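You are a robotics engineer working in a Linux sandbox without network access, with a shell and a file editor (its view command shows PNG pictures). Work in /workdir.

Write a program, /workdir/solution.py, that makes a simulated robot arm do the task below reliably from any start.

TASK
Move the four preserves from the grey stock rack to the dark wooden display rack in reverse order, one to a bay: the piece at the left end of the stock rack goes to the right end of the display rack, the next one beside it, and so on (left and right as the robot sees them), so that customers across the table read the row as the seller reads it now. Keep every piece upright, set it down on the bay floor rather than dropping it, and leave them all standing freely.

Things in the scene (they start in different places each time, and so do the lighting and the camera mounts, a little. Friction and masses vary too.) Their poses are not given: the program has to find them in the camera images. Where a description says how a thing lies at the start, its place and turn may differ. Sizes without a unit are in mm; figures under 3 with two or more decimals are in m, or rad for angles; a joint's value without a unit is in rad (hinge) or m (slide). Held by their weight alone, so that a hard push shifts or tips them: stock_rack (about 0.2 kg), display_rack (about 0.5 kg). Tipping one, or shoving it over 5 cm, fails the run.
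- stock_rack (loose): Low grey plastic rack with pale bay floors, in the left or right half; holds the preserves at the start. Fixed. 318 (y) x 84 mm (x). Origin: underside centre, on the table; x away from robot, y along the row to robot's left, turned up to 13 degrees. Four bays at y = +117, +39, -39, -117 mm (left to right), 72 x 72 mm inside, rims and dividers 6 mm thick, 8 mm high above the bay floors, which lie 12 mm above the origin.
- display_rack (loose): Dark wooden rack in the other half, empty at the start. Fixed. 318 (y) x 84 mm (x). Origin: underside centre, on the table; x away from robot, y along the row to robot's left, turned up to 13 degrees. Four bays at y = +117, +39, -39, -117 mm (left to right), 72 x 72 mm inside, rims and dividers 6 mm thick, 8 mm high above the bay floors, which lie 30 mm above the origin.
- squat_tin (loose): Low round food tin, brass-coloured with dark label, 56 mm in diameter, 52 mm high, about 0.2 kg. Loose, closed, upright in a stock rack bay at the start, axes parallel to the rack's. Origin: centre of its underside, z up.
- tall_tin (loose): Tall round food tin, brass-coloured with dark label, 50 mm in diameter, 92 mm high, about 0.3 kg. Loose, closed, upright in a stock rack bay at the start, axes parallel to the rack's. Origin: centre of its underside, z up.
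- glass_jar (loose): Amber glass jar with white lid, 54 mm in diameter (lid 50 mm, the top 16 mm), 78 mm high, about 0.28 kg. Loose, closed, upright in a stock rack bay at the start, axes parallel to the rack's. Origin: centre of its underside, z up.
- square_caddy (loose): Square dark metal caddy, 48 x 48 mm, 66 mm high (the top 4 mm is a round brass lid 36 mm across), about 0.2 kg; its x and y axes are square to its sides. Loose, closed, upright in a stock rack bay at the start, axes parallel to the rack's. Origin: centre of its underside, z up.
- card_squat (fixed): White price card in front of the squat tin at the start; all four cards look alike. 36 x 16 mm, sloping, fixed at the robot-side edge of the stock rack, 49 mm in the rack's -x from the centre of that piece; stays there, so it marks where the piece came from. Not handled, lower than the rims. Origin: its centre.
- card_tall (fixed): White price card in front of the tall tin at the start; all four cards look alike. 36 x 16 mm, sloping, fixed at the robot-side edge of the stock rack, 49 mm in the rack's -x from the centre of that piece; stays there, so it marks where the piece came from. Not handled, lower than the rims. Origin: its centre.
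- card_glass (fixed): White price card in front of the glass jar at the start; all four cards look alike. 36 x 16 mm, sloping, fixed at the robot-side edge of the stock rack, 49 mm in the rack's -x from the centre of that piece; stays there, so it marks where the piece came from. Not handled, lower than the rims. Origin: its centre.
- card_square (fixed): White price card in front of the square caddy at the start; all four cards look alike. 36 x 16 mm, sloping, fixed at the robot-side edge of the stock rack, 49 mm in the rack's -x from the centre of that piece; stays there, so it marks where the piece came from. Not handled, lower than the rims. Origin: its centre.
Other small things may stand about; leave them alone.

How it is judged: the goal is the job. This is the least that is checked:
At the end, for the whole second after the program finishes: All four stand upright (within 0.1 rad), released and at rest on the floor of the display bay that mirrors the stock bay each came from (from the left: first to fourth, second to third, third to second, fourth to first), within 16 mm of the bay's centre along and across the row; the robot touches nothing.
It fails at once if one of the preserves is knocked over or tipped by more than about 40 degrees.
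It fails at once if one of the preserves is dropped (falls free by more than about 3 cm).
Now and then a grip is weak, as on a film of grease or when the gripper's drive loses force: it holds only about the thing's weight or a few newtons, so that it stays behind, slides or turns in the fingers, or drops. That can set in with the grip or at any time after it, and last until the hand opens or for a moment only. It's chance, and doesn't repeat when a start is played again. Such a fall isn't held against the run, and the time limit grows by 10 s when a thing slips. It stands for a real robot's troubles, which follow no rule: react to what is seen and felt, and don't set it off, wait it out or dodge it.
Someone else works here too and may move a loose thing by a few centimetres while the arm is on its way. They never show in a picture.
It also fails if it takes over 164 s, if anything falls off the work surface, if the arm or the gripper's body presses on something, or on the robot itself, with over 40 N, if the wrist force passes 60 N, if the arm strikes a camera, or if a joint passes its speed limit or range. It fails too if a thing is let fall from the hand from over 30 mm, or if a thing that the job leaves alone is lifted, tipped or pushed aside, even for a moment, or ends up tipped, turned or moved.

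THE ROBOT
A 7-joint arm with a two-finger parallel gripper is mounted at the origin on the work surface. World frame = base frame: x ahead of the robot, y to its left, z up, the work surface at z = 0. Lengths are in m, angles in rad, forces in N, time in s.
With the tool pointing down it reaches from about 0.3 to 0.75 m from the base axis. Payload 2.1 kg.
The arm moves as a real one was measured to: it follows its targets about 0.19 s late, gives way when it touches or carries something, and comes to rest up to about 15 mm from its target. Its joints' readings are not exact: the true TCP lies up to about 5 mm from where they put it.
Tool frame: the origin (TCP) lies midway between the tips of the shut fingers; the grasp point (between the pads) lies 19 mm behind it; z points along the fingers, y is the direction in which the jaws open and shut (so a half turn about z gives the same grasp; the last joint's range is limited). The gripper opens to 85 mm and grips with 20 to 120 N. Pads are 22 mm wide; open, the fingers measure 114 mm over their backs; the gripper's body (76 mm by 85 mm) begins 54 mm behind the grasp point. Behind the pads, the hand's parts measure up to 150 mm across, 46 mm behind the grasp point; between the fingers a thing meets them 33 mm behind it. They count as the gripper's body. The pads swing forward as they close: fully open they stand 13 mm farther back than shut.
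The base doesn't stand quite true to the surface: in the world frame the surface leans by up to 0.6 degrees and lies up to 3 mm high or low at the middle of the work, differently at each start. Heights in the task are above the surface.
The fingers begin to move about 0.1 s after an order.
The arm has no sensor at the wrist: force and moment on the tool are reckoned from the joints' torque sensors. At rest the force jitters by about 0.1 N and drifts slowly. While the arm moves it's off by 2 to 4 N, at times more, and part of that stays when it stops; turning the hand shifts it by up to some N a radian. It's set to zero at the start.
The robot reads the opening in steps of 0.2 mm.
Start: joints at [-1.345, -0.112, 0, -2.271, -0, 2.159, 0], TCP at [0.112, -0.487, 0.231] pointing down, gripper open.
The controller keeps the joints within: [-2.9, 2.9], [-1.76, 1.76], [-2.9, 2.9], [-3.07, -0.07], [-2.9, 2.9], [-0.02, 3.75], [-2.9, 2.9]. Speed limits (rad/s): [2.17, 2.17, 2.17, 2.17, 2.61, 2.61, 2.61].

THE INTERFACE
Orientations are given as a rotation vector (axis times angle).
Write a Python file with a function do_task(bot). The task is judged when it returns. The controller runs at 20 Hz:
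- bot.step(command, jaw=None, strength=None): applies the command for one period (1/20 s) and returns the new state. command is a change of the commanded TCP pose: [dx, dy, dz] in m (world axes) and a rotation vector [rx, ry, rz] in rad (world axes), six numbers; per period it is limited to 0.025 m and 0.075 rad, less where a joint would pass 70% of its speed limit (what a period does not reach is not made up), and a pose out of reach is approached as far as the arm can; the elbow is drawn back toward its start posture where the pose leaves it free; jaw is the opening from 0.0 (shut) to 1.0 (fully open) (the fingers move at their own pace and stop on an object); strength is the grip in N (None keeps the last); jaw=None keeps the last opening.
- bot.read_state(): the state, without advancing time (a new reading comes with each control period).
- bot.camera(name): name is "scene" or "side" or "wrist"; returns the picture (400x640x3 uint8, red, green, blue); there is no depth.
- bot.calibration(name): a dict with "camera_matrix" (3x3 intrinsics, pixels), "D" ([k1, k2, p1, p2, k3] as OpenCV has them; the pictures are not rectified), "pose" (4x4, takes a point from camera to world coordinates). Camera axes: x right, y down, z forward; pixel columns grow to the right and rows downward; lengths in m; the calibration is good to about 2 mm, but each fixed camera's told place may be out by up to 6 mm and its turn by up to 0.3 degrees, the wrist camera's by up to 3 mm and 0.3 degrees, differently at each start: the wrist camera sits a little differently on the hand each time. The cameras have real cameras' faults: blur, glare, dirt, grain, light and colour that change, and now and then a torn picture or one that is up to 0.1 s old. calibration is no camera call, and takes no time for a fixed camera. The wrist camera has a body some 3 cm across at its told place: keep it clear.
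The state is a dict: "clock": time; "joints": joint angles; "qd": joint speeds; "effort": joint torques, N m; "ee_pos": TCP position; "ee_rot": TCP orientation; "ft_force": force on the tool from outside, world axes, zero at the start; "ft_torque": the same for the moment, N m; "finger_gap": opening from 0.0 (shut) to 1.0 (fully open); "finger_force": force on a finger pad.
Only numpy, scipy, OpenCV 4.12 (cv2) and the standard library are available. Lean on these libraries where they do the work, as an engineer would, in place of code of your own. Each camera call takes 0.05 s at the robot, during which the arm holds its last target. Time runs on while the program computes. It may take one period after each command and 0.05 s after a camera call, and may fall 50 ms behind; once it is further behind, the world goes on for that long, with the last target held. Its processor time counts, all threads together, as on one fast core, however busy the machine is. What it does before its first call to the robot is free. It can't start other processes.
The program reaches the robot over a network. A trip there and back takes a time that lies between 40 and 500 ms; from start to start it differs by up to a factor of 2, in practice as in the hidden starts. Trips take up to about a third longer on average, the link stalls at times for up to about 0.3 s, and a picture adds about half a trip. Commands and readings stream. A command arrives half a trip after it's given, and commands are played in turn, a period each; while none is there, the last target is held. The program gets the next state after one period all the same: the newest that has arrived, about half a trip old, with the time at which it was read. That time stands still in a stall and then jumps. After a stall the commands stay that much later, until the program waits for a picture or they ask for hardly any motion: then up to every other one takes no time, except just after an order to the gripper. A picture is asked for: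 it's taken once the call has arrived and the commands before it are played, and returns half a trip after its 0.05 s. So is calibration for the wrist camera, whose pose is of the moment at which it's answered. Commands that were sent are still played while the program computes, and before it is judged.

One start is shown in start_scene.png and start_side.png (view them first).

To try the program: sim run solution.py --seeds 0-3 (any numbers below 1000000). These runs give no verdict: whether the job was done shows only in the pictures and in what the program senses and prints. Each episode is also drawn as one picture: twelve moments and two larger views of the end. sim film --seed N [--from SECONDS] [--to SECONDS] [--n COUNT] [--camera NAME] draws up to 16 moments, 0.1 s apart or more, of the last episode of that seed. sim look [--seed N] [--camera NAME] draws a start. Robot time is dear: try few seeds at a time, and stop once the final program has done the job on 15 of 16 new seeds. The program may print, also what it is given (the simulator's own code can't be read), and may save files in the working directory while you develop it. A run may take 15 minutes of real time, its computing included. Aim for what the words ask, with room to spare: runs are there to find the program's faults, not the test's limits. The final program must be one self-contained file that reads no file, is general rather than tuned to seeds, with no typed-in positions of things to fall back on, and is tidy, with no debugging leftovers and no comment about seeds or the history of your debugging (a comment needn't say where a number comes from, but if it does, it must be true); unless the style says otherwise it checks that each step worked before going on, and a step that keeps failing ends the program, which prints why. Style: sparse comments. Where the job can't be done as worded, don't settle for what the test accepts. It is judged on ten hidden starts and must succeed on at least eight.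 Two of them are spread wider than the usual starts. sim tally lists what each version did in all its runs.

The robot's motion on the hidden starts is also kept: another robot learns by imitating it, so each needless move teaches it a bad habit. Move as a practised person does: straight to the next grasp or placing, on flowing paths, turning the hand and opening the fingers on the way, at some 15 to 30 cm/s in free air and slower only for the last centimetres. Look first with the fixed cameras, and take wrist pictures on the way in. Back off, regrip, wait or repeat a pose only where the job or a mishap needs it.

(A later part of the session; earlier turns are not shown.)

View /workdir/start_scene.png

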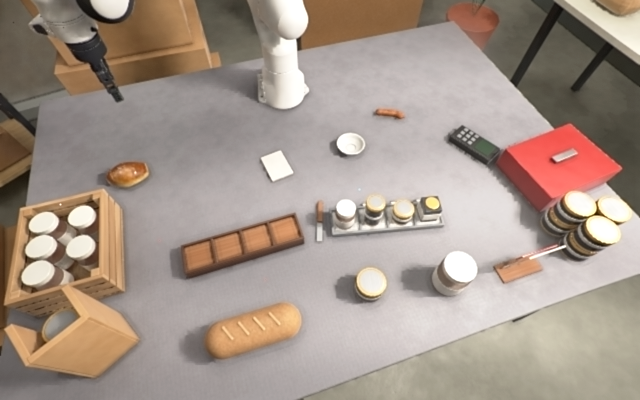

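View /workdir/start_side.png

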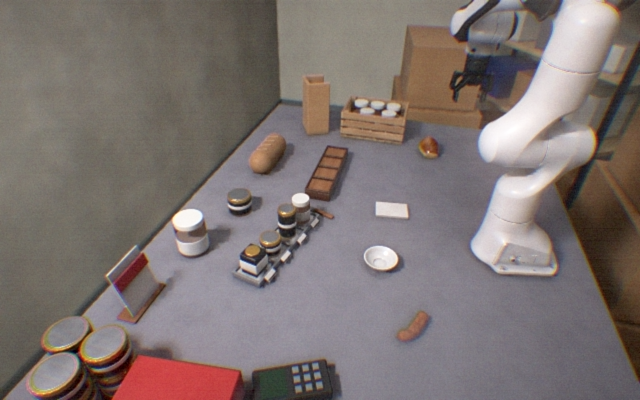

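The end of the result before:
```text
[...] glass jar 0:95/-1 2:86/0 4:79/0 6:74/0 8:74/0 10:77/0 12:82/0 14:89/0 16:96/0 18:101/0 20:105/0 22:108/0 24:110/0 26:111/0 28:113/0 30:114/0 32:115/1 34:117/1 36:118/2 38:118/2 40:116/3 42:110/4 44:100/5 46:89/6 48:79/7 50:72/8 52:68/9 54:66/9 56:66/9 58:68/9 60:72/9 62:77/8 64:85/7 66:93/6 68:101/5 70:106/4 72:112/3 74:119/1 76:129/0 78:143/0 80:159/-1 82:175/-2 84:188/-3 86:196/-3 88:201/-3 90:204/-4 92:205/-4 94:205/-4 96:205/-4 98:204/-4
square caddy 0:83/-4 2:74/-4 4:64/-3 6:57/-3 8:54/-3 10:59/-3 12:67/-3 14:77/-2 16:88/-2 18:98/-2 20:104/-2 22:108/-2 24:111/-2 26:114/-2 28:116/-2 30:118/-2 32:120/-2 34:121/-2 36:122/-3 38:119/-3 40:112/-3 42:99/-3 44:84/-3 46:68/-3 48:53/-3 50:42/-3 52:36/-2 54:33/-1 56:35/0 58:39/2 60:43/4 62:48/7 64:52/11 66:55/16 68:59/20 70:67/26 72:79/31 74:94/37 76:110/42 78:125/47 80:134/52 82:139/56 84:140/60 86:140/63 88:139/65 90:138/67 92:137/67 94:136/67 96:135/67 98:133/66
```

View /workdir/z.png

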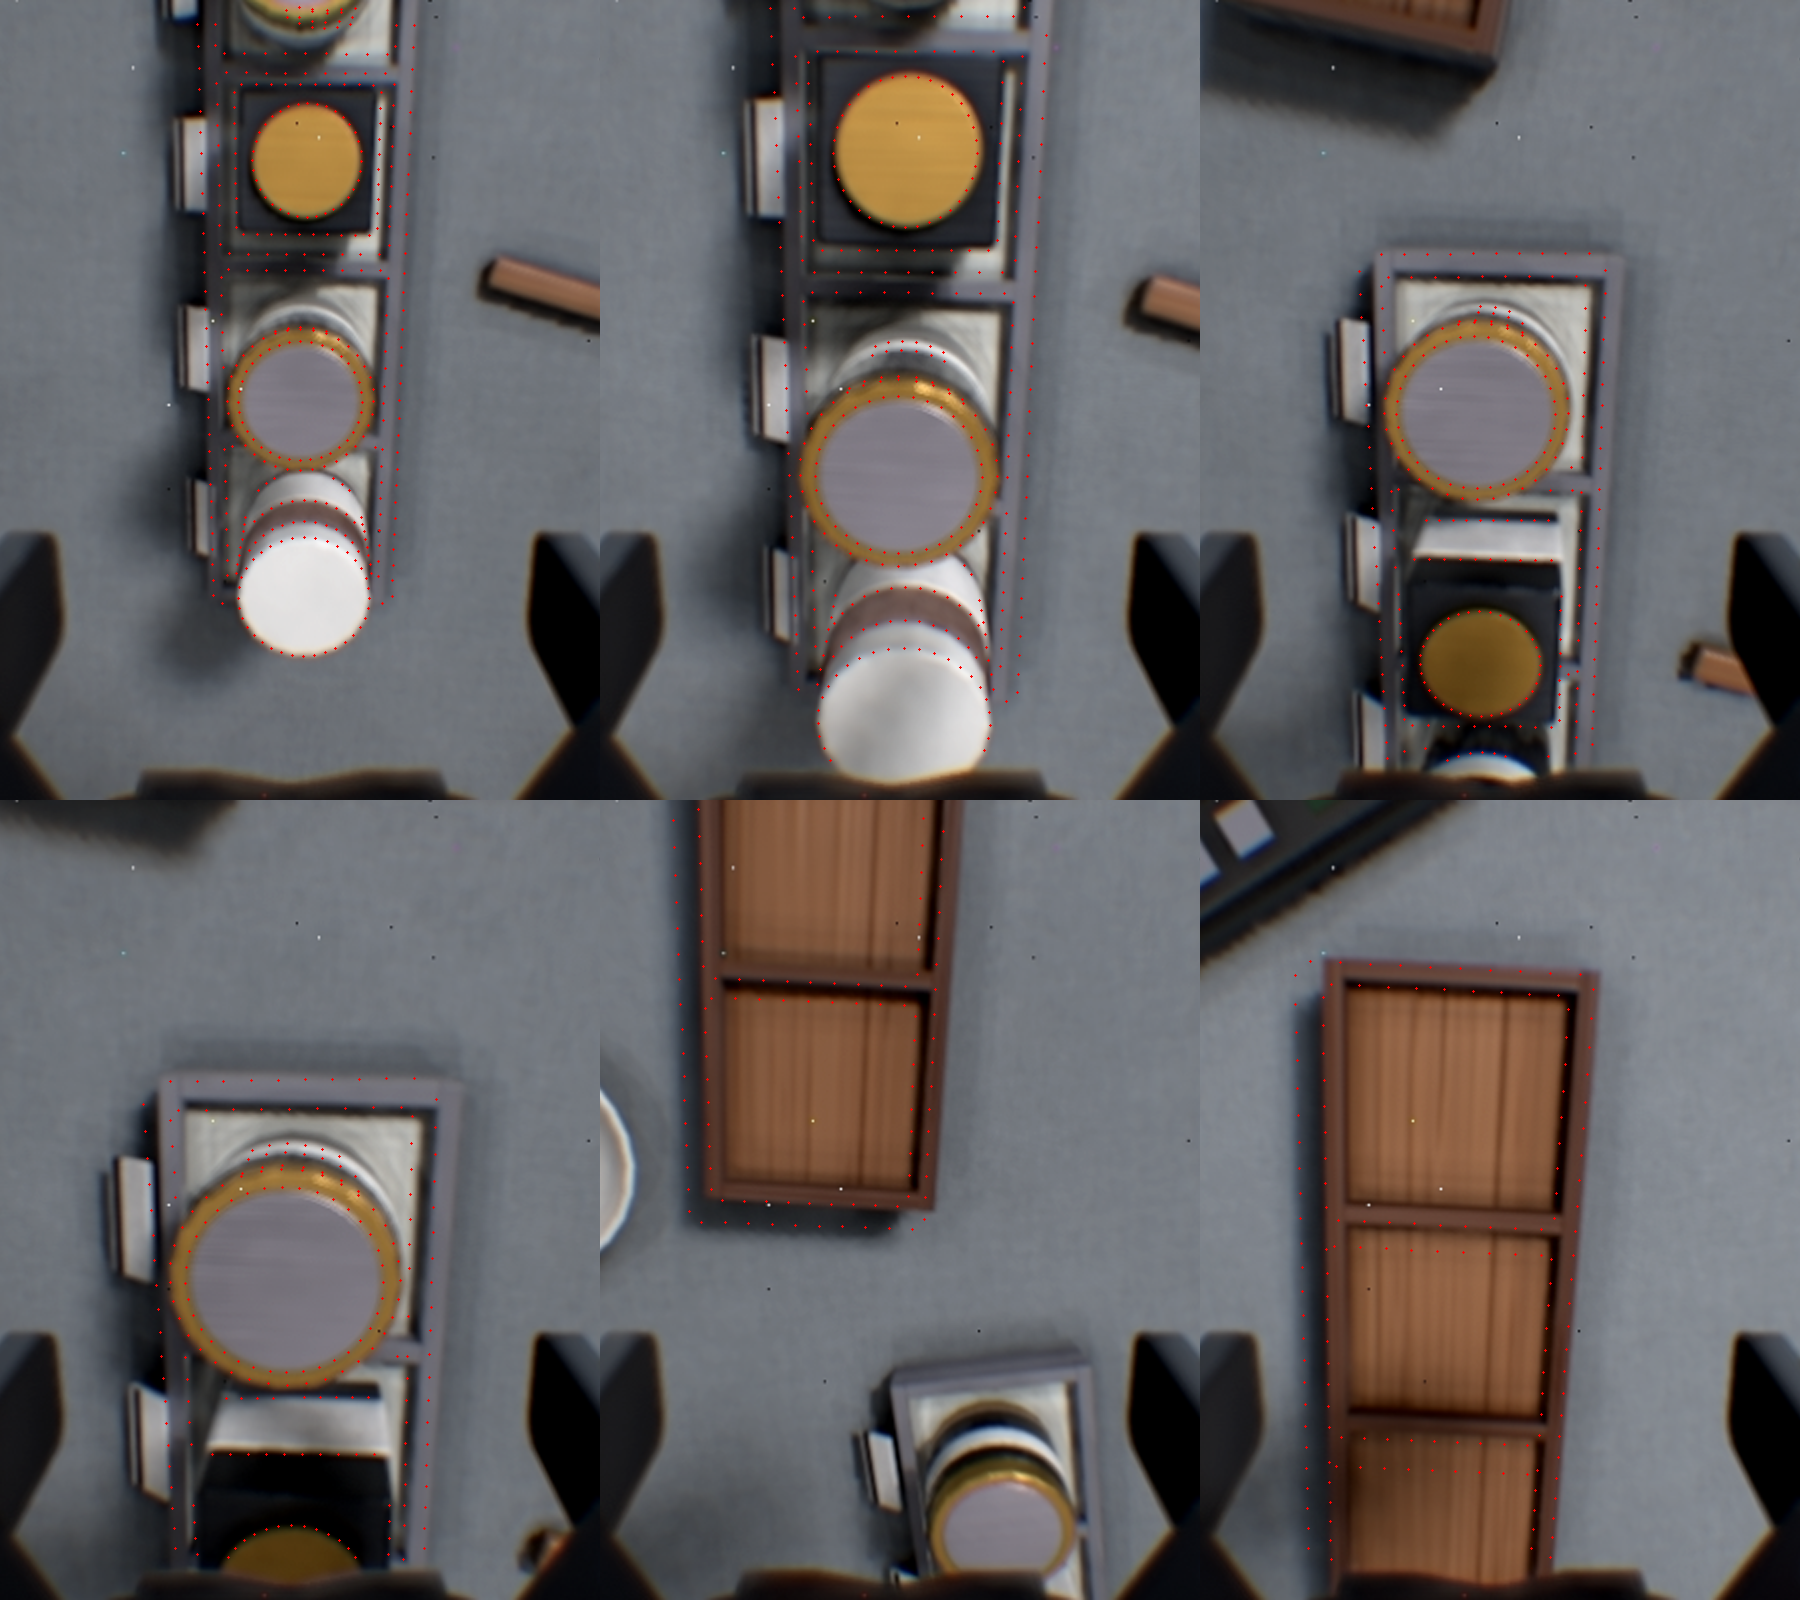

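```bash
cd /workdir; python3 - <<'E'
s=open('vis.py').read()
a=s.index("        level = cv2.log");b=s.index("        gain =")
s=s[:a]+'''        grey = np.median(smooth[::8, ::8].reshape(-1, 3), axis=0) + 1
        self.tone = cv2.transform(smooth, np.array([[0.18, 0.33, 0.09], [0.9, 0.1, -1.0]]) / grey)
'''+s[b:]
s=s.replace("(0.028, 0.032, DARKER), (0.028, 0.020, LIGHTER)","(0.028, 0.033, DARKER), (0.028, 0.021, LIGHTER)").replace("(0.025, 0.053, DARKER), (0.025, 0.039, LIGHTER)","(0.025, 0.054, DARKER), (0.025, 0.040, LIGHTER)")
s=s.replace("(0.027, 0.010, FROM_AMBER)","(0.027, 0.014, FROM_AMBER)").replace("(0.025, 0.062, FROM_AMBER)","(0.025, 0.063, FROM_AMBER)").replace("(0.028, 0.047, TO","(0.028, 0.046, TO").replace("(0.025, 0.087, TO","(0.025, 0.086, TO").replace("(0.024, 0.052, WARMER)","(0.0235, 0.052, WARMER)").replace("(0.021, 0.092, WARMER)","(0.0205, 0.092, WARMER)")
s=s.replace("(log brightness, warmth)","(brightness, warmth)")
s=s.replace("'display',.03,COOLER","")
open('vis.py','w').write(s)
s=open('t2.py').read()
s=s[:s.index('# unwrap')].replace("v.search(th,(),.045,.003)","v.search(th,(),.045,.003,np.radians([-3,0,3]))").replace("Rack('display',.03,COOLER)","Rack('display',.03,(.4,-.9))").replace("sheet(ims[1:7],3)","sheet(ims[3:9],3)")
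open('t2.py','w').write(s)
E
python3 t2.py; cp z.png z2.png; sed -i "s/Rack('display',.03,COOLER)/Rack('display',.03,(.4,-.9))/; s/p.name\[:3\]+p.name\[3\]/p.name[-5:]/" t1.py; python3 t1.py
```

View /workdir/z2.png

```text
0 [-0.0693 -0.0014 -0.143 ] [ 0. -0.  0.]
[[-0.0008  0.9616  0.2744 -0.0693]
 [-1.     -0.0006 -0.0007 -0.0014]
 [-0.0005 -0.2744  0.9616 -0.143 ]
 [ 0.      0.      0.      1.    ]]
1 [-0.0694 -0.0013 -0.143 ] [-0.0017 -0.0002  0.0004]
   0.44 0.45 [ 0.5178 -0.0989  0.0005] 0.3 0.177
       squat tin 0.18 [0.5175 0.0175 0.0126] [ 0.3 -0.6  0.1]
       square caddy 0.84 [ 0.5176 -0.0594  0.0181] [-0.   0.5  5.6]
       tall tin 0.95 [ 0.5181 -0.1392  0.0087] [ 0.1 -1.3 -3.8]
       glass jar 0.83 [ 0.5218 -0.2196  0.0125] [ 3.3 -3.7  0. ]
2 [-0.0693 -0.0014 -0.143 ] [-0.     -0.0001 -0.    ]
   0.44 0.45 [ 0.5114 -0.1026 -0.    ] 0.7 0.114
       squat tin 0.51 [0.5061 0.0133 0.0121] [-4.  -1.   0.1]
       square caddy 0.85 [ 0.5109 -0.0629  0.0177] [-0.1  0.7  5.7]
       tall tin 0.95 [ 0.5119 -0.1425  0.0093] [-0.  -0.9 -2.7]
       glass jar 0.84 [ 0.516  -0.2228  0.0132] [ 3.2 -3.3  1.2]
3 [-0.0693 -0.0014 -0.143 ] [-0.  0.  0.]
   0.45 0.47 [ 0.5111 -0.1023 -0.0001] 0.8 0.099
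       squat tin 0.0 [0.5094 0.0147 0.0119] [-0. -0.  0.]
       square caddy 0.81 [ 0.5103 -0.0632  0.0148] [-0.2  0.2  3. ]
       tall tin 0.94 [ 0.5115 -0.1421  0.01  ] [-0.1 -0.8 -1.9]
       glass jar 0.78 [ 0.5158 -0.222   0.0138] [ 3.1 -2.8  1.9]
4 [-0.0693 -0.0014 -0.143 ] [-0.     -0.0001  0.    ]
   0.56 0.64 [ 0.5087 -0.1037 -0.002 ] 2.8 0.093
       squat tin 0.93 [0.5029 0.0128 0.0091] [-0.2 -0.4 -0.9]
       square caddy 0.81 [ 0.5077 -0.0591  0.0177] [1.1 5.6 7.7]
       tall tin 0.0 [ 0.5102 -0.1439  0.0094] [-0.4 -1.3 -0.5]
       glass jar 0.0 [ 0.5143 -0.2205  0.01  ] [-0. -0. -0.]
7 [-0.0693 -0.0014 -0.143 ] [-0. -0.  0.]
   0.63 0.65 [ 0.5096 -0.1043 -0.0032] 3.4 0.076
       squat tin 0.94 [0.5026 0.0127 0.0102] [0.  0.3 1.4]
       square caddy 0.87 [ 0.5075 -0.062   0.0127] [0.4 3.4 3.9]
       tall tin 0.0 [ 0.5119 -0.1433  0.0088] [0. 0. 0.]
       glass jar 0.0 [ 0.5166 -0.2211  0.0088] [-0.  0. -0.]
8 [-0.0693 -0.0014 -0.143 ] [ 0.     -0.0002 -0.    ]
   0.35 0.36 [0.4724 0.2972 0.0036] -9.9 0.053
9 [-0.0693 -0.0014 -0.143 ] [-0.0001  0.      0.    ]
   0.36 0.26 [0.468  0.3035 0.0021] -10.0 0.069
12 [-0.0693 -0.0014 -0.143 ] [ 0. -0.  0.]
   0.25 0.24 [0.4665 0.2961 0.0031] -9.9 0.046
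13 [-0.0693 -0.0014 -0.143 ] [ 0. -0. -0.]
   0.33 0.22 [0.4677 0.3046 0.0024] -10.1 0.066
0 ['t tin', 's jar', 'l tin', 'caddy'] [0.75 0.24 0.6  0.32 0.48] [0.42 0.31] [0.515 0.315] -13 [ 0.536 -0.162] 6 0.63
1 ['l tin', 't tin', 'caddy', 's jar'] [0.72 0.38 0.4  0.65 0.76] [0.58 0.18] [ 0.504 -0.119] 11 [0.634 0.307] -2 0.67
2 ['s jar', 't tin', 'caddy', 'l tin'] [0.74 0.72 0.51 0.79 0.53] [0.64 0.47] [0.495 0.234] -10 [ 0.642 -0.139] -11 0.48
3 ['t tin', 'caddy', 'l tin', 's jar'] [0.72 0.35 0.77 0.51 0.8 ] [0.64 0.15] [ 0.509 -0.099] 3 [0.482 0.275] -8 0.57
4 ['caddy', 's jar', 'l tin', 't tin'] [0.65 0.83 0.68 0.29 0.45] [0.62 0.21] [0.571 0.114] -10 [ 0.569 -0.246] -8 0.62
5 ['s jar', 'caddy', 'l tin', 't tin'] [0.84 0.72 0.84 0.54 0.41] [0.65 0.54] [ 0.584 -0.098] -7 [0.553 0.332] -11 0.68
6 ['t tin', 'l tin', 'caddy', 's jar'] [0.59 0.19 0.38 0.75 0.61] [0.55 0.49] [0.536 0.295] -4 [ 0.559 -0.195] -4 0.6
7 ['l tin', 'caddy', 't tin', 's jar'] [0.76 0.55 0.8  0.35 0.75] [0.64 0.18] [ 0.588 -0.15 ] -7 [0.617 0.342] 8 0.72
8 ['t tin', 'l tin', 's jar', 'caddy'] [0.74 0.32 0.44 0.74 0.8 ] [0.58 0.17] [0.464 0.324] 6 [ 0.614 -0.207] -3 0.59
9 ['t tin', 's jar', 'caddy', 'l tin'] [0.83 0.14 0.79 0.52 0.52] [0.49 0.34] [ 0.52  -0.288] 6 [0.663 0.226] 11 0.44
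10 ['caddy', 'l tin', 't tin', 's jar'] [0.71 0.57 0.47 0.25 0.66] [0.53 0.41] [0.585 0.214] -9 [ 0.492 -0.279] 9 0.57
11 ['caddy', 't tin', 's jar', 'l tin'] [0.63 0.74 0.34 0.64 0.47] [0.58 0.3 ] [0.505 0.299] -13 [ 0.561 -0.263] -9 0.53
12 ['t tin', 'l tin', 's jar', 'caddy'] [0.67 0.34 0.41 0.75 0.76] [0.64 0.19] [ 0.589 -0.319] -8 [0.568 0.319] -10 0.4
13 ['t tin', 'l tin', 's jar', 'caddy'] [0.78 0.23 0.52 0.58 0.86] [0.64 0.18] [ 0.461 -0.193] -6 [0.455 0.193] -13 0.49
14 ['t tin', 's jar', 'l tin', 'caddy'] [0.77 0.48 0.77 0.49 0.88] [0.67 0.38] [ 0.457 -0.31 ] 10 [0.441 0.122] 6 0.66
15 ['s jar', 't tin', 'caddy', 'l tin'] [0.75 0.78 0.37 0.8  0.47] [0.65 0.48] [0.479 0.203] -12 [ 0.466 -0.282] -4 0.57
16 ['s jar', 'caddy', 'l tin', 't tin'] [0.74 0.48 0.86 0.4  0.42] [0.65 0.47] [ 0.603 -0.261] -6 [0.436 0.125] 9 0.52
17 ['t tin', 'l tin', 's jar', 'caddy'] [0.71 0.16 0.33 0.65 0.67] [0.47 0.22] [0.501 0.121] -3 [ 0.453 -0.254] 3 0.59
18 ['l tin', 't tin', 'caddy', 's jar'] [0.78 0.32 0.34 0.79 0.72] [0.58 0.22] [ 0.641 -0.152] -11 [0.462 0.264] 2 0.66
19 ['caddy', 'l tin', 't tin', 's jar'] [0.81 0.88 0.51 0.49 0.75] [0.66 0.2 ] [ 0.541 -0.09 ] -12 [0.619 0.26 ] 1 0.64
20 ['s jar', 't tin', 'l tin', 'caddy'] [0.74 0.74 0.27 0.43 0.49] [0.55 0.2 ] [ 0.488 -0.167] 0 [0.448 0.193] 12 0.63
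21 ['t tin', 's jar', 'l tin', 'caddy'] [0.77 0.39 0.59 0.42 0.78] [0.59 0.12] [0.476 0.2  ] -10 [ 0.6   -0.091] -10 0.58
22 ['caddy', 'l tin', 't tin', 's jar'] [0.71 0.83 0.52 0.51 0.78] [0.66 0.18] [ 0.519 -0.194] 3 [0.625 0.156] 9 0.6
23 ['caddy', 's jar', 't tin', 'l tin'] [0.72 0.91 0.76 0.46 0.52] [0.68 0.2 ] [0.595 0.212] -10 [ 0.65  -0.244] -7 0.61
```

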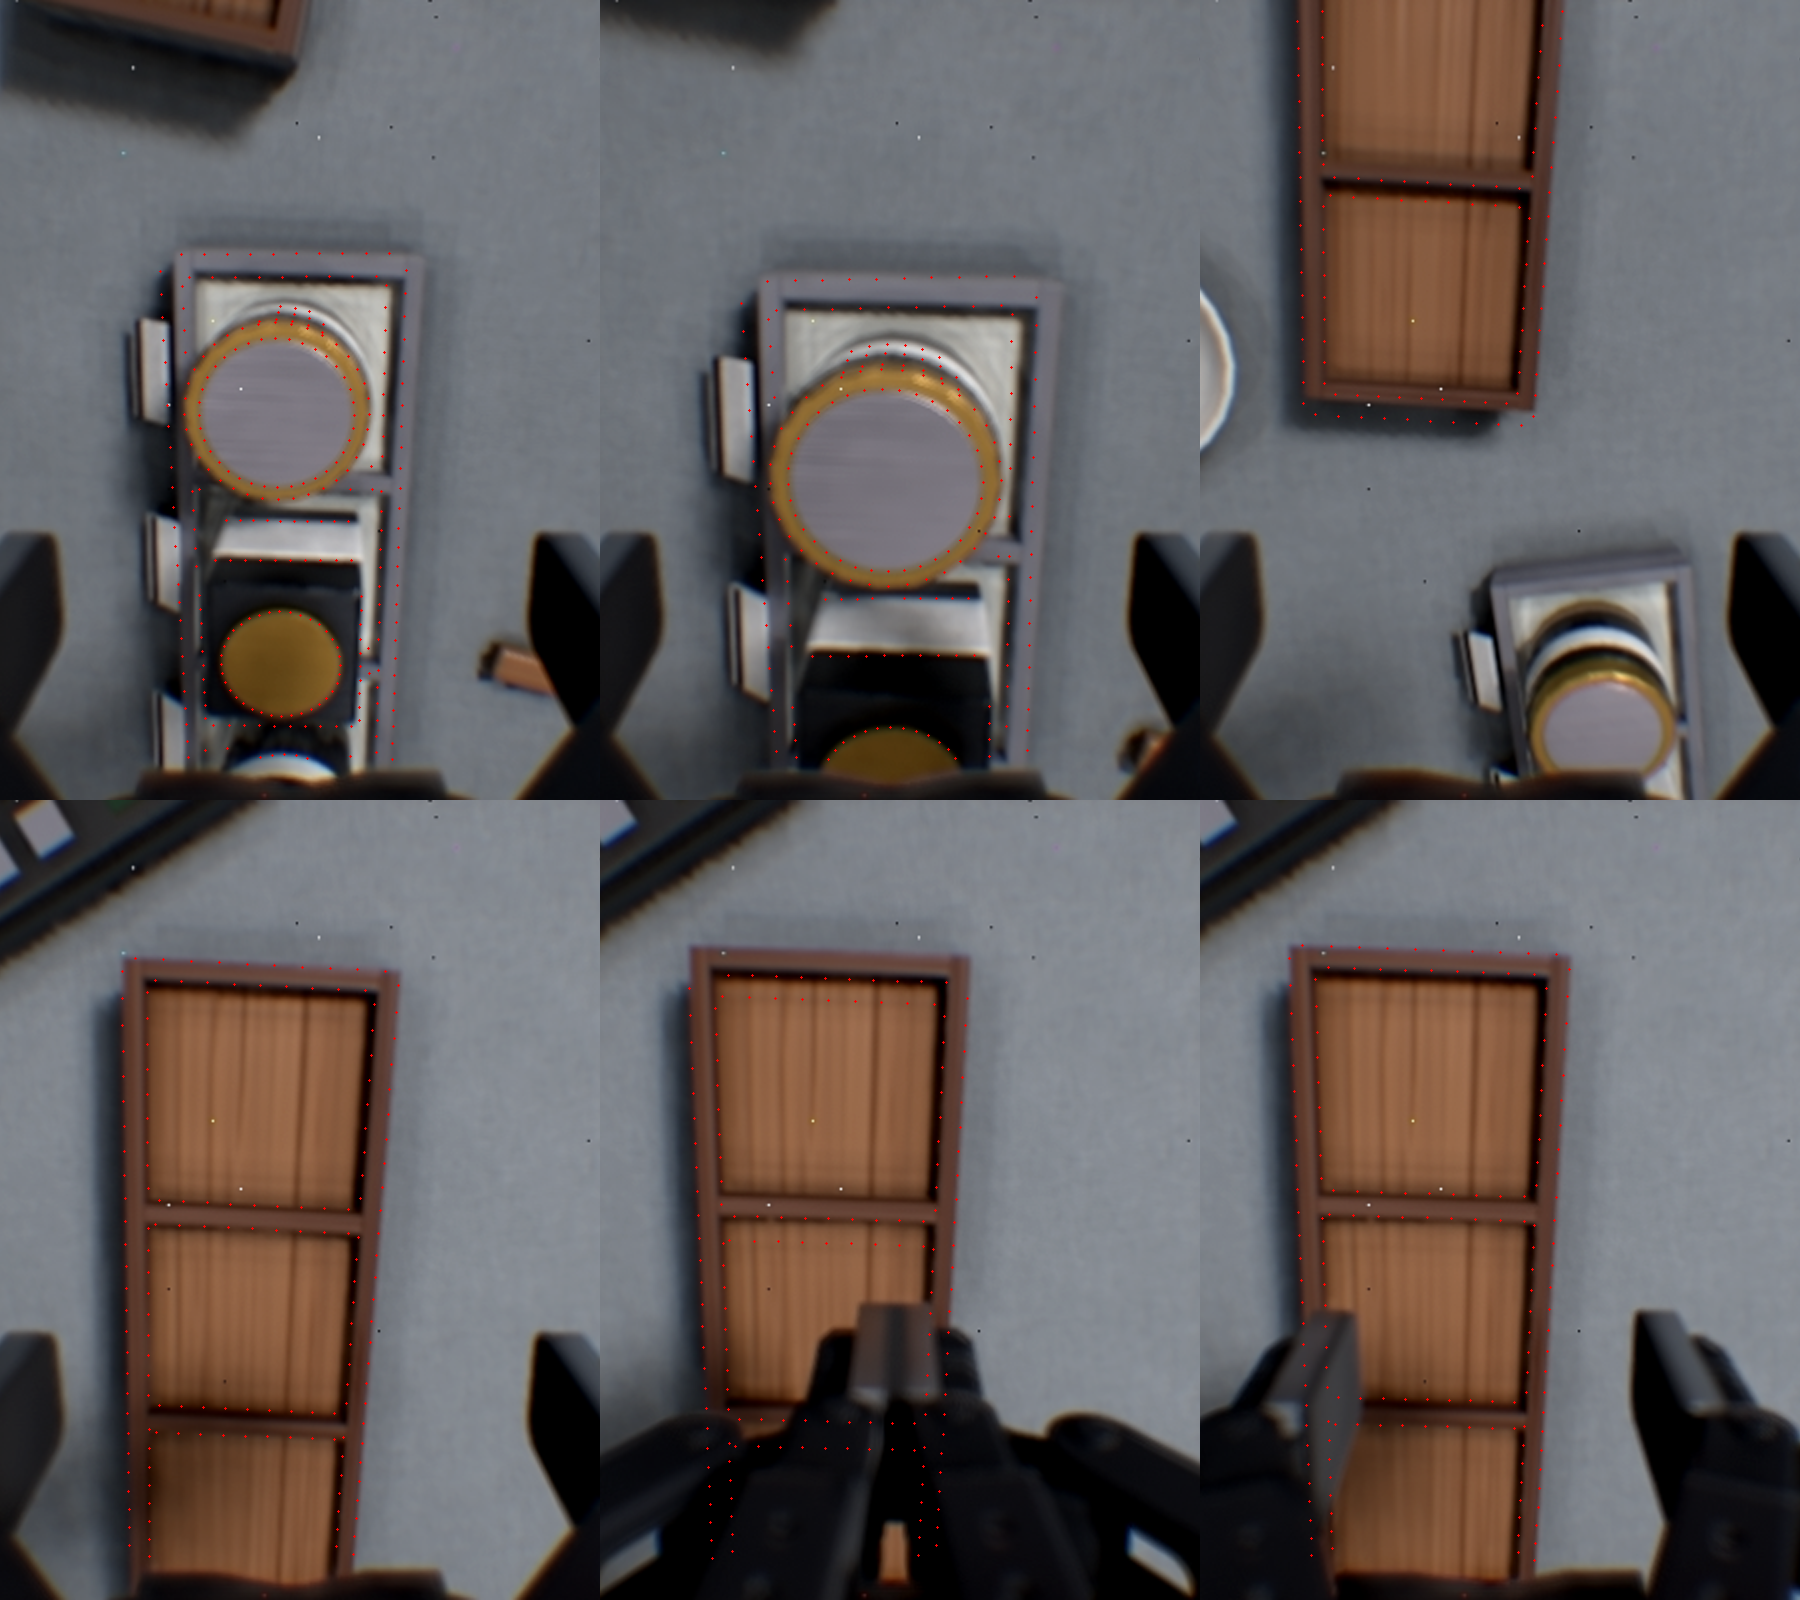

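```bash
cd /workdir; python3 - <<'E'
s=open('vis.py').read()
s=s.replace('''        self.pose = None

    def bay''','''        self.pose = None
        self.shade = np.zeros(3)

    def bay''')
s=s.replace('''                z = UP * (top if (eye - a) @ out > 0 else self.floor)
                rows.append(line(a + z, b + z, out, DARKER))
''','''                # The lit floor ends at the rim's top edge, at its foot or at its shadow.
                cover = RIM * ((eye - a) @ out) / (eye[2] - top)
                inset = max(0.0, cover, self.shade @ out)
                shift = UP * self.floor - out * inset
                rows.append(line(a + shift, b + shift, out, DARKER))
                if self.shade @ out > max(0.0, cover + 0.002):
                    rows.append(line(a + UP * top, b + UP * top, out, LIGHTER, 0.016))
''')
a=s.index("    def search(");b=s.index("    def refine(")
s=s[:a]+'''    def search(self, things, others, shifts, turns=(0.0,), axis=UP):
        """Moves the things as one to the shift and turn that agree best with the picture."""
        centre, starts = things[0].pose[:3, 3], [thing.pose for thing in things]
        best = (-1.0, np.eye(4))
        for turn in turns:
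            motion = nudged(pose_of(centre), np.r_[0, 0, 0, axis * turn]) @ pose_of(-centre)
            for thing, start in zip(things, starts):
                thing.pose = motion @ start
            outline = self.outline(things, others)
            stride = 1 + len(outline[0]) // 160
            scores = self.scores([part[::stride] for part in outline], shifts)
            if scores.max() > best[0]:
                best = (scores.max(), pose_of(shifts[scores.argmax()]) @ motion)
        for thing, start in zip(things, starts):
            thing.pose = best[1] @ start
        return best[0]

'''+s[b:]
s=s.replace("view.search([display], (), 0.018, 0.003,","view.search([display], (), shift_grid(0.018, 0.003),")
s=s.replace("return pieces, [display_score]+scores,[f[0] for f in fits]","return pieces, min(display_score, np.mean(scores))")
s=s.replace("TO_AMBER, FROM_AMBER =","FROM_WOOD = (0.4, -0.9)\nTO_AMBER, FROM_AMBER =").replace("((0.018, 0.065, FROM_BRASS),)","((0.0182, 0.066, FROM_BRASS),)")
open('vis.py','w').write(s)
E
cat > mot.py <<'E'


PERIOD = 0.05
CRUISE, ACCELERATION = 0.28, 0.8
FULL_GAP, GRIP_FORCE = 0.085, 50.0
GRASP_DEPTH = 0.038  # TCP below the top of a piece
HAND_DOWN = np.array([[0.0, -1, 0, 0], [-1, 0, 0, 0], [0, 0, -1, 0], [0, 0, 0, 1]])


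class Failure(Exception):
    pass


class Slipped(Exception):
    pass


def rotation_of(pose):
    return Rotation.from_matrix(pose[:3, :3])


def difference(pose, reference):
    return np.r_[pose[:3, 3] - reference[:3, 3],
                 (rotation_of(pose) * rotation_of(reference).inv()).as_rotvec()]


def raised(pose, height):
    return pose_of(UP * height) @ pose


def at_height(pose, z):
    return raised(pose, z - pose[2, 3])


def rounded(corners, radius):
    """Closely spaced points along a polyline whose corners are rounded off."""
    corners = [c for i, c in enumerate(corners) if i == 0 or np.linalg.norm(c - corners[i - 1]) > 1e-4]
    points, t = [corners[0]], np.linspace(0, 1, 16)[:, None]
    for i in range(1, len(corners) - 1):
        ends = []
        for j in (i - 1, i + 1):
            leg = corners[j] - corners[i]
            share = 0.95 if j in (0, len(corners) - 1) else 0.49
            wanted = radius if abs(leg[2]) > 0.9 * np.linalg.norm(leg) else 2 * radius
            ends.append(corners[i] + leg * min(share, wanted / np.linalg.norm(leg)))
        points += list((1 - t) ** 2 * ends[0] + 2 * t * (1 - t) * corners[i] + t ** 2 * ends[1])
    points = np.array(points + [corners[-1]])
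    run = np.r_[0, np.cumsum(np.linalg.norm(np.diff(points, axis=0), axis=1))]
    even = np.linspace(0, run[-1], max(5, int(run[-1] / 0.002)))
    return np.stack([np.interp(even, run, axis) for axis in points.T], 1), even


def trajectory(start, via, goal, speed, landing, turn_within):
    """Poses, one a period, along a smooth path; the last 'landing' metres are taken slowly."""
    points, run = rounded([start[:3, 3], *via, goal[:3, 3]], 0.05)
    length = max(run[-1], 1e-4)
    run = np.linspace(0, length, len(run))
    turn = difference(goal, start)[3:]
    cell = run[1]
    bend = np.linalg.norm(np.gradient(np.gradient(points, cell, axis=0), cell, axis=0), axis=1)
    turn_limit = 0.7 * length * (turn_within[1] - turn_within[0]) / (np.linalg.norm(turn) + 1e-6)
    limit = np.minimum(min(speed, turn_limit) ** 2, 1.2 / (bend + 1e-6))
    if landing:
        limit[run > length - landing] = np.minimum(limit, 0.045 ** 2)[run > length - landing]
    limit[[0, -1]] = 0
    pace = np.sqrt((limit + 2 * ACCELERATION * np.abs(run[:, None] - run)).min(1))
    times = np.r_[0, np.cumsum(2 * cell / (pace[1:] + pace[:-1]))]
    done = np.interp(np.arange(0, times[-1] + PERIOD, PERIOD), times, run)
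    done = np.convolve(np.r_[0, done, length, length], np.ones(3) / 3, "valid")
    share = np.clip((done / length - turn_within[0]) / (turn_within[1] - turn_within[0]), 0, 1)
    share = share * share * (3 - 2 * share)
    places = np.stack([np.interp(done, run, axis) for axis in points.T], 1)
    return [nudged(start, np.r_[place - start[:3, 3], turn * part]) for place, part in zip(places, share)]


class Arm:
    """Streams poses to the robot and takes out the error with which it follows them."""

    def __init__(self, bot):
        self.bot = bot
        self.calibrations = {name: bot.calibration(name) for name in ("scene", "side", "wrist")}
        self.state = bot.read_state()
        self.target = self.command = self.pose
        self.mount = np.linalg.inv(self.pose) @ self.calibrations["wrist"]["pose"]
        self.error = np.zeros(6)
        self.sent = [self.command]
        self.forces = [self.state["ft_force"]]
        self.held_gap = None
        self.trips = []

    @property
    def pose(self):
        return nudged(np.eye(4), np.r_[self.state["ee_pos"], self.state["ee_rot"]])

    @property
    def gap(self):
        return self.state["finger_gap"] * FULL_GAP

    @property
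    def delay(self):
        """Periods from giving a command to reading its effect."""
        return round((0.19 + np.median(self.trips)) / PERIOD)

    def step(self, target=None, learn=(), **gripper):
        if target is not None:
            self.target = target
        if len(learn):
            recent = self.sent[-self.delay - 3:][:7]
            pose = self.pose
            match = min(recent, key=lambda sent: abs(sent[2, 3] + self.error[2] - pose[2, 3]))
            self.error[learn] += 0.25 * (difference(pose, match) - self.error)[learn]
            self.error = np.clip(self.error, -ERROR_LIMIT, ERROR_LIMIT)
        change = difference(nudged(self.target, -self.error), self.command)
        change /= max(1, np.linalg.norm(change[:3]) / 0.02, np.linalg.norm(change[3:]) / 0.06)
        self.command = nudged(self.command, change)
        self.sent = self.sent[-40:] + [self.command]
        self.state = self.bot.step(change, **gripper)
        self.forces = self.forces[-40:] + [self.state["ft_force"]]
        if self.held_gap is not None and self.gap < self.held_gap - 0.012:
            self.held_gap = None
            raise Slipped

    def move(self, goal, via=(), speed=CRUISE, landing=0.0, turn_within=(0.1, 0.9), learn=(), until=None):
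        """Returns False if 'until' ended the move early."""
        for pose in trajectory(self.target, via, goal, speed, landing, turn_within):
            self.step(pose, learn)
            if until and until():
                return False
        return True

    def hold(self, periods, **options):
        for _ in range(periods):
            self.step(**options)

    def rebase(self):
        """At rest: takes the pose reached as the target, so that the present error is known."""
        self.target = self.pose
        self.error = difference(self.target, self.command)

    def look(self, name):
        before = self.bot.read_state()["clock"]
        image = self.bot.camera(name)
        self.state = self.bot.read_state()
        self.trips.append(max(0.0, (self.state["clock"] - before - PERIOD) / 1.5))
        calibration = self.calibrations[name]
        if name != "wrist":
            return View(image, calibration, calibration["pose"], 0.7)
        return View(image, calibration, self.pose @ self.mount, 1.8, self.hand_mask(image.shape[:2]))

    def hand_mask(self, shape):
        mask = np.zeros(shape, np.uint8)
        (focal, _, centre), half = self.calibrations["wrist"]["camera_matrix"][0], self.gap / 2
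        for side in (-1, 1):
            tip, root = (centre + side * (focal * half / depth - 6) for depth in (0.147, 0.105))
            outer, edge = tip + side * 70, centre + side * 400
            cv2.fillPoly(mask, [np.int32([(tip, 245), (outer, 250), (edge, 340), (edge, 400),
                                          (root, 400), (root, 345)])], 1)
        mask[376:] = 1
        return mask


ERROR_LIMIT = np.array([0.025] * 3 + [0.06] * 3)
SIDEWAYS = [0, 1, 3, 4, 5]
E
cat > job.py <<'E'


class Job:
    def __init__(self, bot):
        self.arm = Arm(bot)
        self.stock, self.display = Rack("stock rack", 0.012, ANY), Rack("display rack", 0.030, FROM_WOOD)
        for _ in range(4):
            self.pieces, score = find_racks(self.arm.look("scene"), self.stock, self.display)
            if score > 0.3:
                break
        else:
            raise Failure("the racks were not found")
        self.on = {self.stock: list(self.pieces), self.display: []}
        print("left to right:", ", ".join(piece.name for piece in self.pieces))

    def run(self):
        for index, piece in enumerate(self.pieces):
            self.pick(piece)
            self.place(piece, 3 - index)
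        self.arm.move(at_height(self.arm.target, self.skyline(self.arm.target, self.arm.target) + 0.04))

    def standing(self):
        return self.on[self.stock] + self.on[self.display]

    def skyline(self, start, end):
        """The height of the highest thing near the way between two poses."""
        way = np.linspace(start[:2, 3], end[:2, 3], 40)
        tops = [piece.pose[2, 3] + piece.kind.height for piece in self.standing()
                if np.linalg.norm(way - piece.pose[:2, 3], axis=1).min() < 0.125]
        return max(tops + [0.06])

    def travel(self, above, load=0.0):
        """Up, across and over 'above', with 'load' metres hanging below the TCP."""
        arm = self.arm
        start = arm.target
        hover = at_height(above, self.skyline(above, above) + load + 0.02)
        height = max(self.skyline(start, above) + load + 0.025, hover[2, 3] + 0.015)
        via = [at_height(start, height)[:3, 3]] if start[2, 3] < height else []
        middle = np.r_[(start[:2, 3] + above[:2, 3]) / 2, (max(start[2, 3], height) + height) / 2]
        if np.hypot(*middle[:2]) < 0.38:
            middle[:2] *= 0.38 / np.hypot(*middle[:2])
            via.append(middle)
        arm.move(hover, via + [at_height(above, height)[:3, 3]])
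        arm.hold(max(0, 7 - arm.delay))

    def track(self, view, rack, others=()):
        """Updates a rack and what stands on it from a wrist picture."""
        things = [rack] + self.on[rack]
        before = rack.pose
        a=view.search(things, others, shift_grid(0.05, 0.0025))
        score = view.refine(things, others, UPRIGHT, (6, 4))
        if rack is self.display:
            for axis in (1, 0):
                fits = []
                for rack.shade[axis] in (-0.005, -0.003, 0.0, 0.003, 0.005):
                    fits.append((view.scores(view.outline([rack], things[1:] + list(others)), shift_grid(0.004, 0.001)).max(), rack.shade[axis]))
                rack.shade[axis] = max(fits)[1]
            view.search(things, others, shift_grid(0.004, 0.001))
            score = view.refine(things, others, UPRIGHT, (3, 3))
        D('track',rack.name,a,score,difference(rack.pose,before)*1e3,rack.pose[2,3]*1e3,rack.shade*1e3); DV(view,things,others)
        return score

    def pick(self, piece):
        arm = self.arm
        self.travel(grasp_of(piece))
        view = arm.look("wrist")
        arm.rebase()
        self.track(view, self.stock)
        others = [other for other in self.standing() if other is not piece]
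        before=piece.pose
        view.search([piece], others, shift_grid(0.008, 0.002))
        score = view.refine([piece], others, UPRIGHT * [1, 1, 0.4, 0, 0, 0.1], (4, 3))
        D('piece',piece.name,score,difference(piece.pose,before)*1e3,piece.pose[2,3]*1e3,'err',arm.error*1e3)
        grasp = grasp_of(piece)
        top = at_height(grasp, min(arm.target[2, 3], grasp[2, 3] + GRASP_DEPTH + 0.02))
        arm.move(grasp, [top[:3, 3]], 0.18, 0.008, (0, 0.5), SIDEWAYS)
        arm.hold(2, learn=SIDEWAYS)
        arm.step(jaw=0.0, strength=GRIP_FORCE)
        gaps = []
        for _ in range(40):
            arm.step()
            gaps.append(arm.gap)
            if len(gaps)==3: D('pregrasp',difference(arm.pose,grasp)*1e3)
            if len(gaps) > 2 and gaps[-3] - gaps[-1] < 0.0005 and arm.gap < 0.07 and arm.state["finger_force"]>5:
                break
        D('gripped',arm.gap*1e3,arm.state['finger_force'],difference(arm.pose,grasp)*1e3,arm.state['ft_force'])
        arm.held_gap = arm.gap
        self.on[self.stock].remove(piece)
        self.in_hand = np.linalg.inv(arm.pose) @ piece.pose

    def place(self, piece, bay):
        arm = self.arm
        load = self.in_hand[2, 3]
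        self.travel(self.display.bay(bay) @ np.linalg.inv(self.in_hand), load)
        view = arm.look("wrist")
        arm.rebase()
        piece.pose = before = arm.pose @ self.in_hand
        view.search([piece], (), shift_grid(0.006, 0.001))
        score = view.refine([piece], (), np.array([0.005, 0.005, 0.005, 0.05, 0.02, 0.02]), (8, 5, 3))
        self.in_hand = np.linalg.inv(arm.pose) @ piece.pose
        D('inhand',score,difference(piece.pose,before)*1e3); DV(view,[piece])
        self.track(view, self.display, [piece])
        goal = self.display.bay(bay) @ np.linalg.inv(self.in_hand)
        top = at_height(goal, arm.target[2, 3] - 0.01)
        arm.move(raised(goal, -0.001), [top[:3, 3]], 0.18, 0.014, (0, 0.5), SIDEWAYS)
        base = np.median(arm.forces[-8:-2], axis=0)
        for i in range(50):
            arm.step(raised(arm.target, -0.0005), SIDEWAYS if i<3 else ())
            if arm.state["ft_force"][2] - base[2] > 4:
                break
        D('touch',i,difference(arm.pose,goal)*1e3,base,arm.state['ft_force'])
        arm.held_gap = None
        arm.step(jaw=1.0)
        arm.hold(3)
        view = arm.look("wrist")
        D('release',arm.gap*1e3,difference(arm.pose,goal)*1e3,arm.state['ft_force'])
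        piece.pose = self.display.bay(bay)
        self.track(view, self.display, [piece])
        piece.pose = self.display.bay(bay)
        view.search([piece], (), shift_grid(0.012, 0.001))
        score = view.refine([piece], (), np.array([0.005, 0.005, 0.005, 0.02, 0.02, 0.02]), (5, 3))
        D('placed',score,to_local(self.display.bay(bay),piece.pose[:3,3])*1e3);DV(view,[piece])
        self.on[self.display].append(piece)


UPRIGHT = np.array([0.01, 0.01, 0.004, 0, 0, 0.1])


def grasp_of(piece):
    return pose_of(piece.pose[:3, 3] + UP * (piece.kind.height - GRASP_DEPTH), yaw_of(piece.pose)) @ HAND_DOWN


def do_task(bot):
    try:
        Job(bot).run()
    except Failure as failure:
        print("stopped:", failure)
E
cat > hook.py <<'E'

import pickle, time, traceback
_L={'steps':[],'pics':[],'views':[]};_B=[None]
def D(*a):
    f=lambda x: np.array2string(np.asarray(x),precision=1,suppress_small=True,separator=',').replace(' ','') if isinstance(x,np.ndarray) else ('%.2f'%x if isinstance(x,(float,np.floating)) else str(x))
    print('%.1f'%_B[0].read_state()['clock'],*map(f,a))
def DV(view,things,others=()):
    _L['views'].append((view.image,view.project(view.outline(things,others)[0])))
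class _Bot:
    def __init__(s,b): s.b=b;s.p=np.zeros(6)
    def __getattr__(s,n): return getattr(s.b,n)
    def step(s,c,**k):
        r=s.b.step(c,**k);s.p=s.p+c;_L['steps'].append((s.p,k,r));return r
    def camera(s,n):
        im=s.b.camera(n);_L['pics'].append((n,im,s.b.read_state(),len(_L['steps'])));return im
    def calibration(s,n):
        _L[n]=s.b.calibration(n);_L[n+'_state']=s.b.read_state();return _L[n]
_do=do_task
def do_task(bot):
    _B[0]=bot
    try: _do(_Bot(bot))
    except Exception:
        traceback.print_exc(file=__import__('sys').stdout)
        b=_Bot(bot)
        for i in range(20): b.step(np.zeros(6))
        for n in ('scene','side','wrist'): b.camera(n)
    pickle.dump(_L,open('data/last.pkl','wb'))
E
cat > go.sh <<'E'
#!/bin/bash
cat vis.py mot.py job.py hook.py > dev.py
for s in "$@"; do sim run dev.py --seeds $s | grep -v '^1 run'; mv data/last.pkl data/r$s.pkl; done
E
chmod +x go.sh
cat > show.py <<'E'
import sys,pickle,cv2,numpy as np
from dbg import sheet
L=pickle.load(open(f'data/r{sys.argv[1]}.pkl','rb'));ims=[];last=None
for im,at in L['views']:
    if last is None or not np.array_equal(im,last): ims.append(im.copy())
    last=im
    for a in at: cv2.circle(ims[-1],tuple(np.round(a).astype(int)),1,(255,0,0),-1)
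sheet([i[:,120:520] for i in ims][int(sys.argv[2]) if len(sys.argv)>2 else 0:][:20],4 if len(ims)<=12 else 5)
E
./go.sh 3; python3 show.py 3
```

View /workdir/z.png

```text
seed 3: ran (44.06 s, 0.78 s of it while the program computed)
  peaks (forces smoothed over 0.04 s; joint_speed as a share of its limit): {'wrist_N': 11.42, 'joint_speed': 0.39}; upsets: ['display_rack was moved 25 mm at 3.5 s']
  printed:
    left to right: squat tin, square caddy, tall tin, glass jar
    3.8 track stock rack 0.37 0.65 [2.5,-3.,-10.7,0.,0.,9.] -10.70 [0.,0.,0.]
    3.8 piece squat tin 0.94 [-0.,-0.1,-0.1,0.,0.,0.] 1.21 err [-9.9,1.8,0.2,4.2,19.4,5.7]
    5.0 pregrasp [-2.7,1.,-1.6,6.6,11.1,-1.1]
    5.4 gripped 54.71 53.99 [5.5,0.4,0.8,-6.,-5.2,5.4] [-1.4,-1.1,3.9]
    7.0 inhand 0.81 [4.9,-1.2,8.7,15.6,2.1,0.]
    7.1 track display rack 0.37 0.69 [-13.7,24.3,-1.1,0.,-0.,-26.5] -1.07 [3.,0.,0.]
    8.4 touch 6 [-2.9,-1.5,-0.7,-0.9,1.1,-12.4] [-0.1,-0.8,-2.7] [-4.,-1.,9.4]
    8.9 release 84.01 [-0.,-2.9,-2.4,-4.2,-7.5,-13.1] [-0.8,0.,-1.1]
    8.9 track display rack 0.60 0.60 [2.3,-5.3,2.2,0.,-0.,-5.] 1.14 [3.,0.,0.]
    9.0 placed 0.83 [-2.4,2.9,-3.]
    11.0 track stock rack 0.45 0.44 [-2.3,-3.5,2.5,-0.,0.,-23.9] -8.22 [0.,0.,0.]
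    11.0 piece square caddy 0.84 [1.2,1.1,2.1,-0.,-0.,-4.2] 5.90 err [-7.1,-4.,0.1,-16.8,6.9,-9.9]
    12.2 pregrasp [-1.7,0.,-2.5,-1.3,11.,1.]
    12.6 gripped 47.39 54.61 [2.2,-0.1,-0.,1.5,2.9,-0.2] [0.9,-0.9,-4.]
    15.0 inhand 0.91 [3.1,4.7,9.2,-5.4,3.5,-5.9]
    15.0 track display rack 0.50 0.68 [-7.4,15.2,11.1,0.,0.,4.1] 12.22 [3.,0.,0.]
    17.2 touch 23 [2.2,-1.2,-9.,-6.3,-4.2,-1.6] [0.1,-0.7,-2.9] [-0.2,-0.8,1.8]
    17.7 release 76.46 [3.7,-1.,-8.9,-7.,-10.7,-0.5] [0.3,-0.5,-0.8]
    17.7 track display rack 0.54 0.63 [2.3,-10.3,4.7,0.,-0.,-6.1] 16.94 [3.,3.,0.]
    17.7 placed 0.47 [0.8,13.1,1.9]
    20.3 track stock rack 0.49 0.49 [0.5,-1.1,-2.4,-0.,-0.,0.4] -10.60 [0.,0.,0.]
    20.3 piece tall tin 0.95 [-0.1,0.2,0.4,0.,0.,0.] 1.81 err [-10.5,-3.5,0.8,-12.4,21.2,-10.5]
    21.4 pregrasp [-1.2,0.1,-3.7,-0.2,8.2,-1.6]
    21.8 gripped 48.76 52.98 [2.8,0.2,-1.8,5.,-0.1,-2.8] [-0.5,0.,-2.2]
    24.9 inhand 0.75 [2.6,4.8,7.2,22.,10.,0.4]
    24.9 track display rack 0.58 0.58 [-2.4,1.5,5.8,0.,-0.,2.2] 22.74 [3.,-5.,0.]
    28.4 touch 49 [3.6,-3.1,-19.3,-18.7,-14.7,4.5] [-0.,-0.4,-3.2] [0.6,-0.8,-3.5]
    28.9 release 78.98 [4.9,-2.6,-21.6,-18.1,-19.8,4.8] [0.6,-0.1,-1.3]
    28.9 track display rack 0.49 0.60 [2.5,7.3,-3.2,0.,-0.,-0.4] 19.49 [3.,5.,0.]
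    28.9 placed 0.50 [2.6,-6.3,-0.9]
    32.2 track stock rack 0.46 0.44 [2.,2.9,1.,-0.,0.,10.9] -9.59 [0.,0.,0.]
    32.2 piece glass jar 0.88 [0.,-0.1,-0.,-0.,-0.,-0.] 2.37 err [-10.2,1.,-3.5,-10.5,29.3,-4.7]
    33.3 pregrasp [-1.2,0.5,0.8,1.5,4.7,-3.]
    33.7 gripped 52.42 54.03 [3.9,-0.1,3.4,7.7,-7.,-5.6] [-0.3,-0.1,-4.1]
    37.4 inhand 0.79 [3.4,-1.7,8.8,11.4,-4.2,-0.1]
    37.4 track display rack 0.68 0.70 [-2.1,2.,2.3,0.,-0.,-0.1] 21.78 [5.,0.,0.]
    41.1 touch 49 [3.3,-2.4,-19.,-19.2,-21.,-7.8] [-0.3,-0.6,-3.7] [-0.2,-0.6,-2.7]
    41.7 release 82.18 [4.1,-1.5,-19.7,-16.7,-24.7,-11.6] [-0.2,-0.3,-1.]
    41.7 track display rack 0.46 0.53 [-1.6,-2.5,-1.5,0.,-0.,-1.1] 20.25 [-3.,0.,0.]
    41.7 placed 0.62 [4.9,5.8,-3.]
seed 3 drawn, picture: /workdir/pics/film_28_3.png
```

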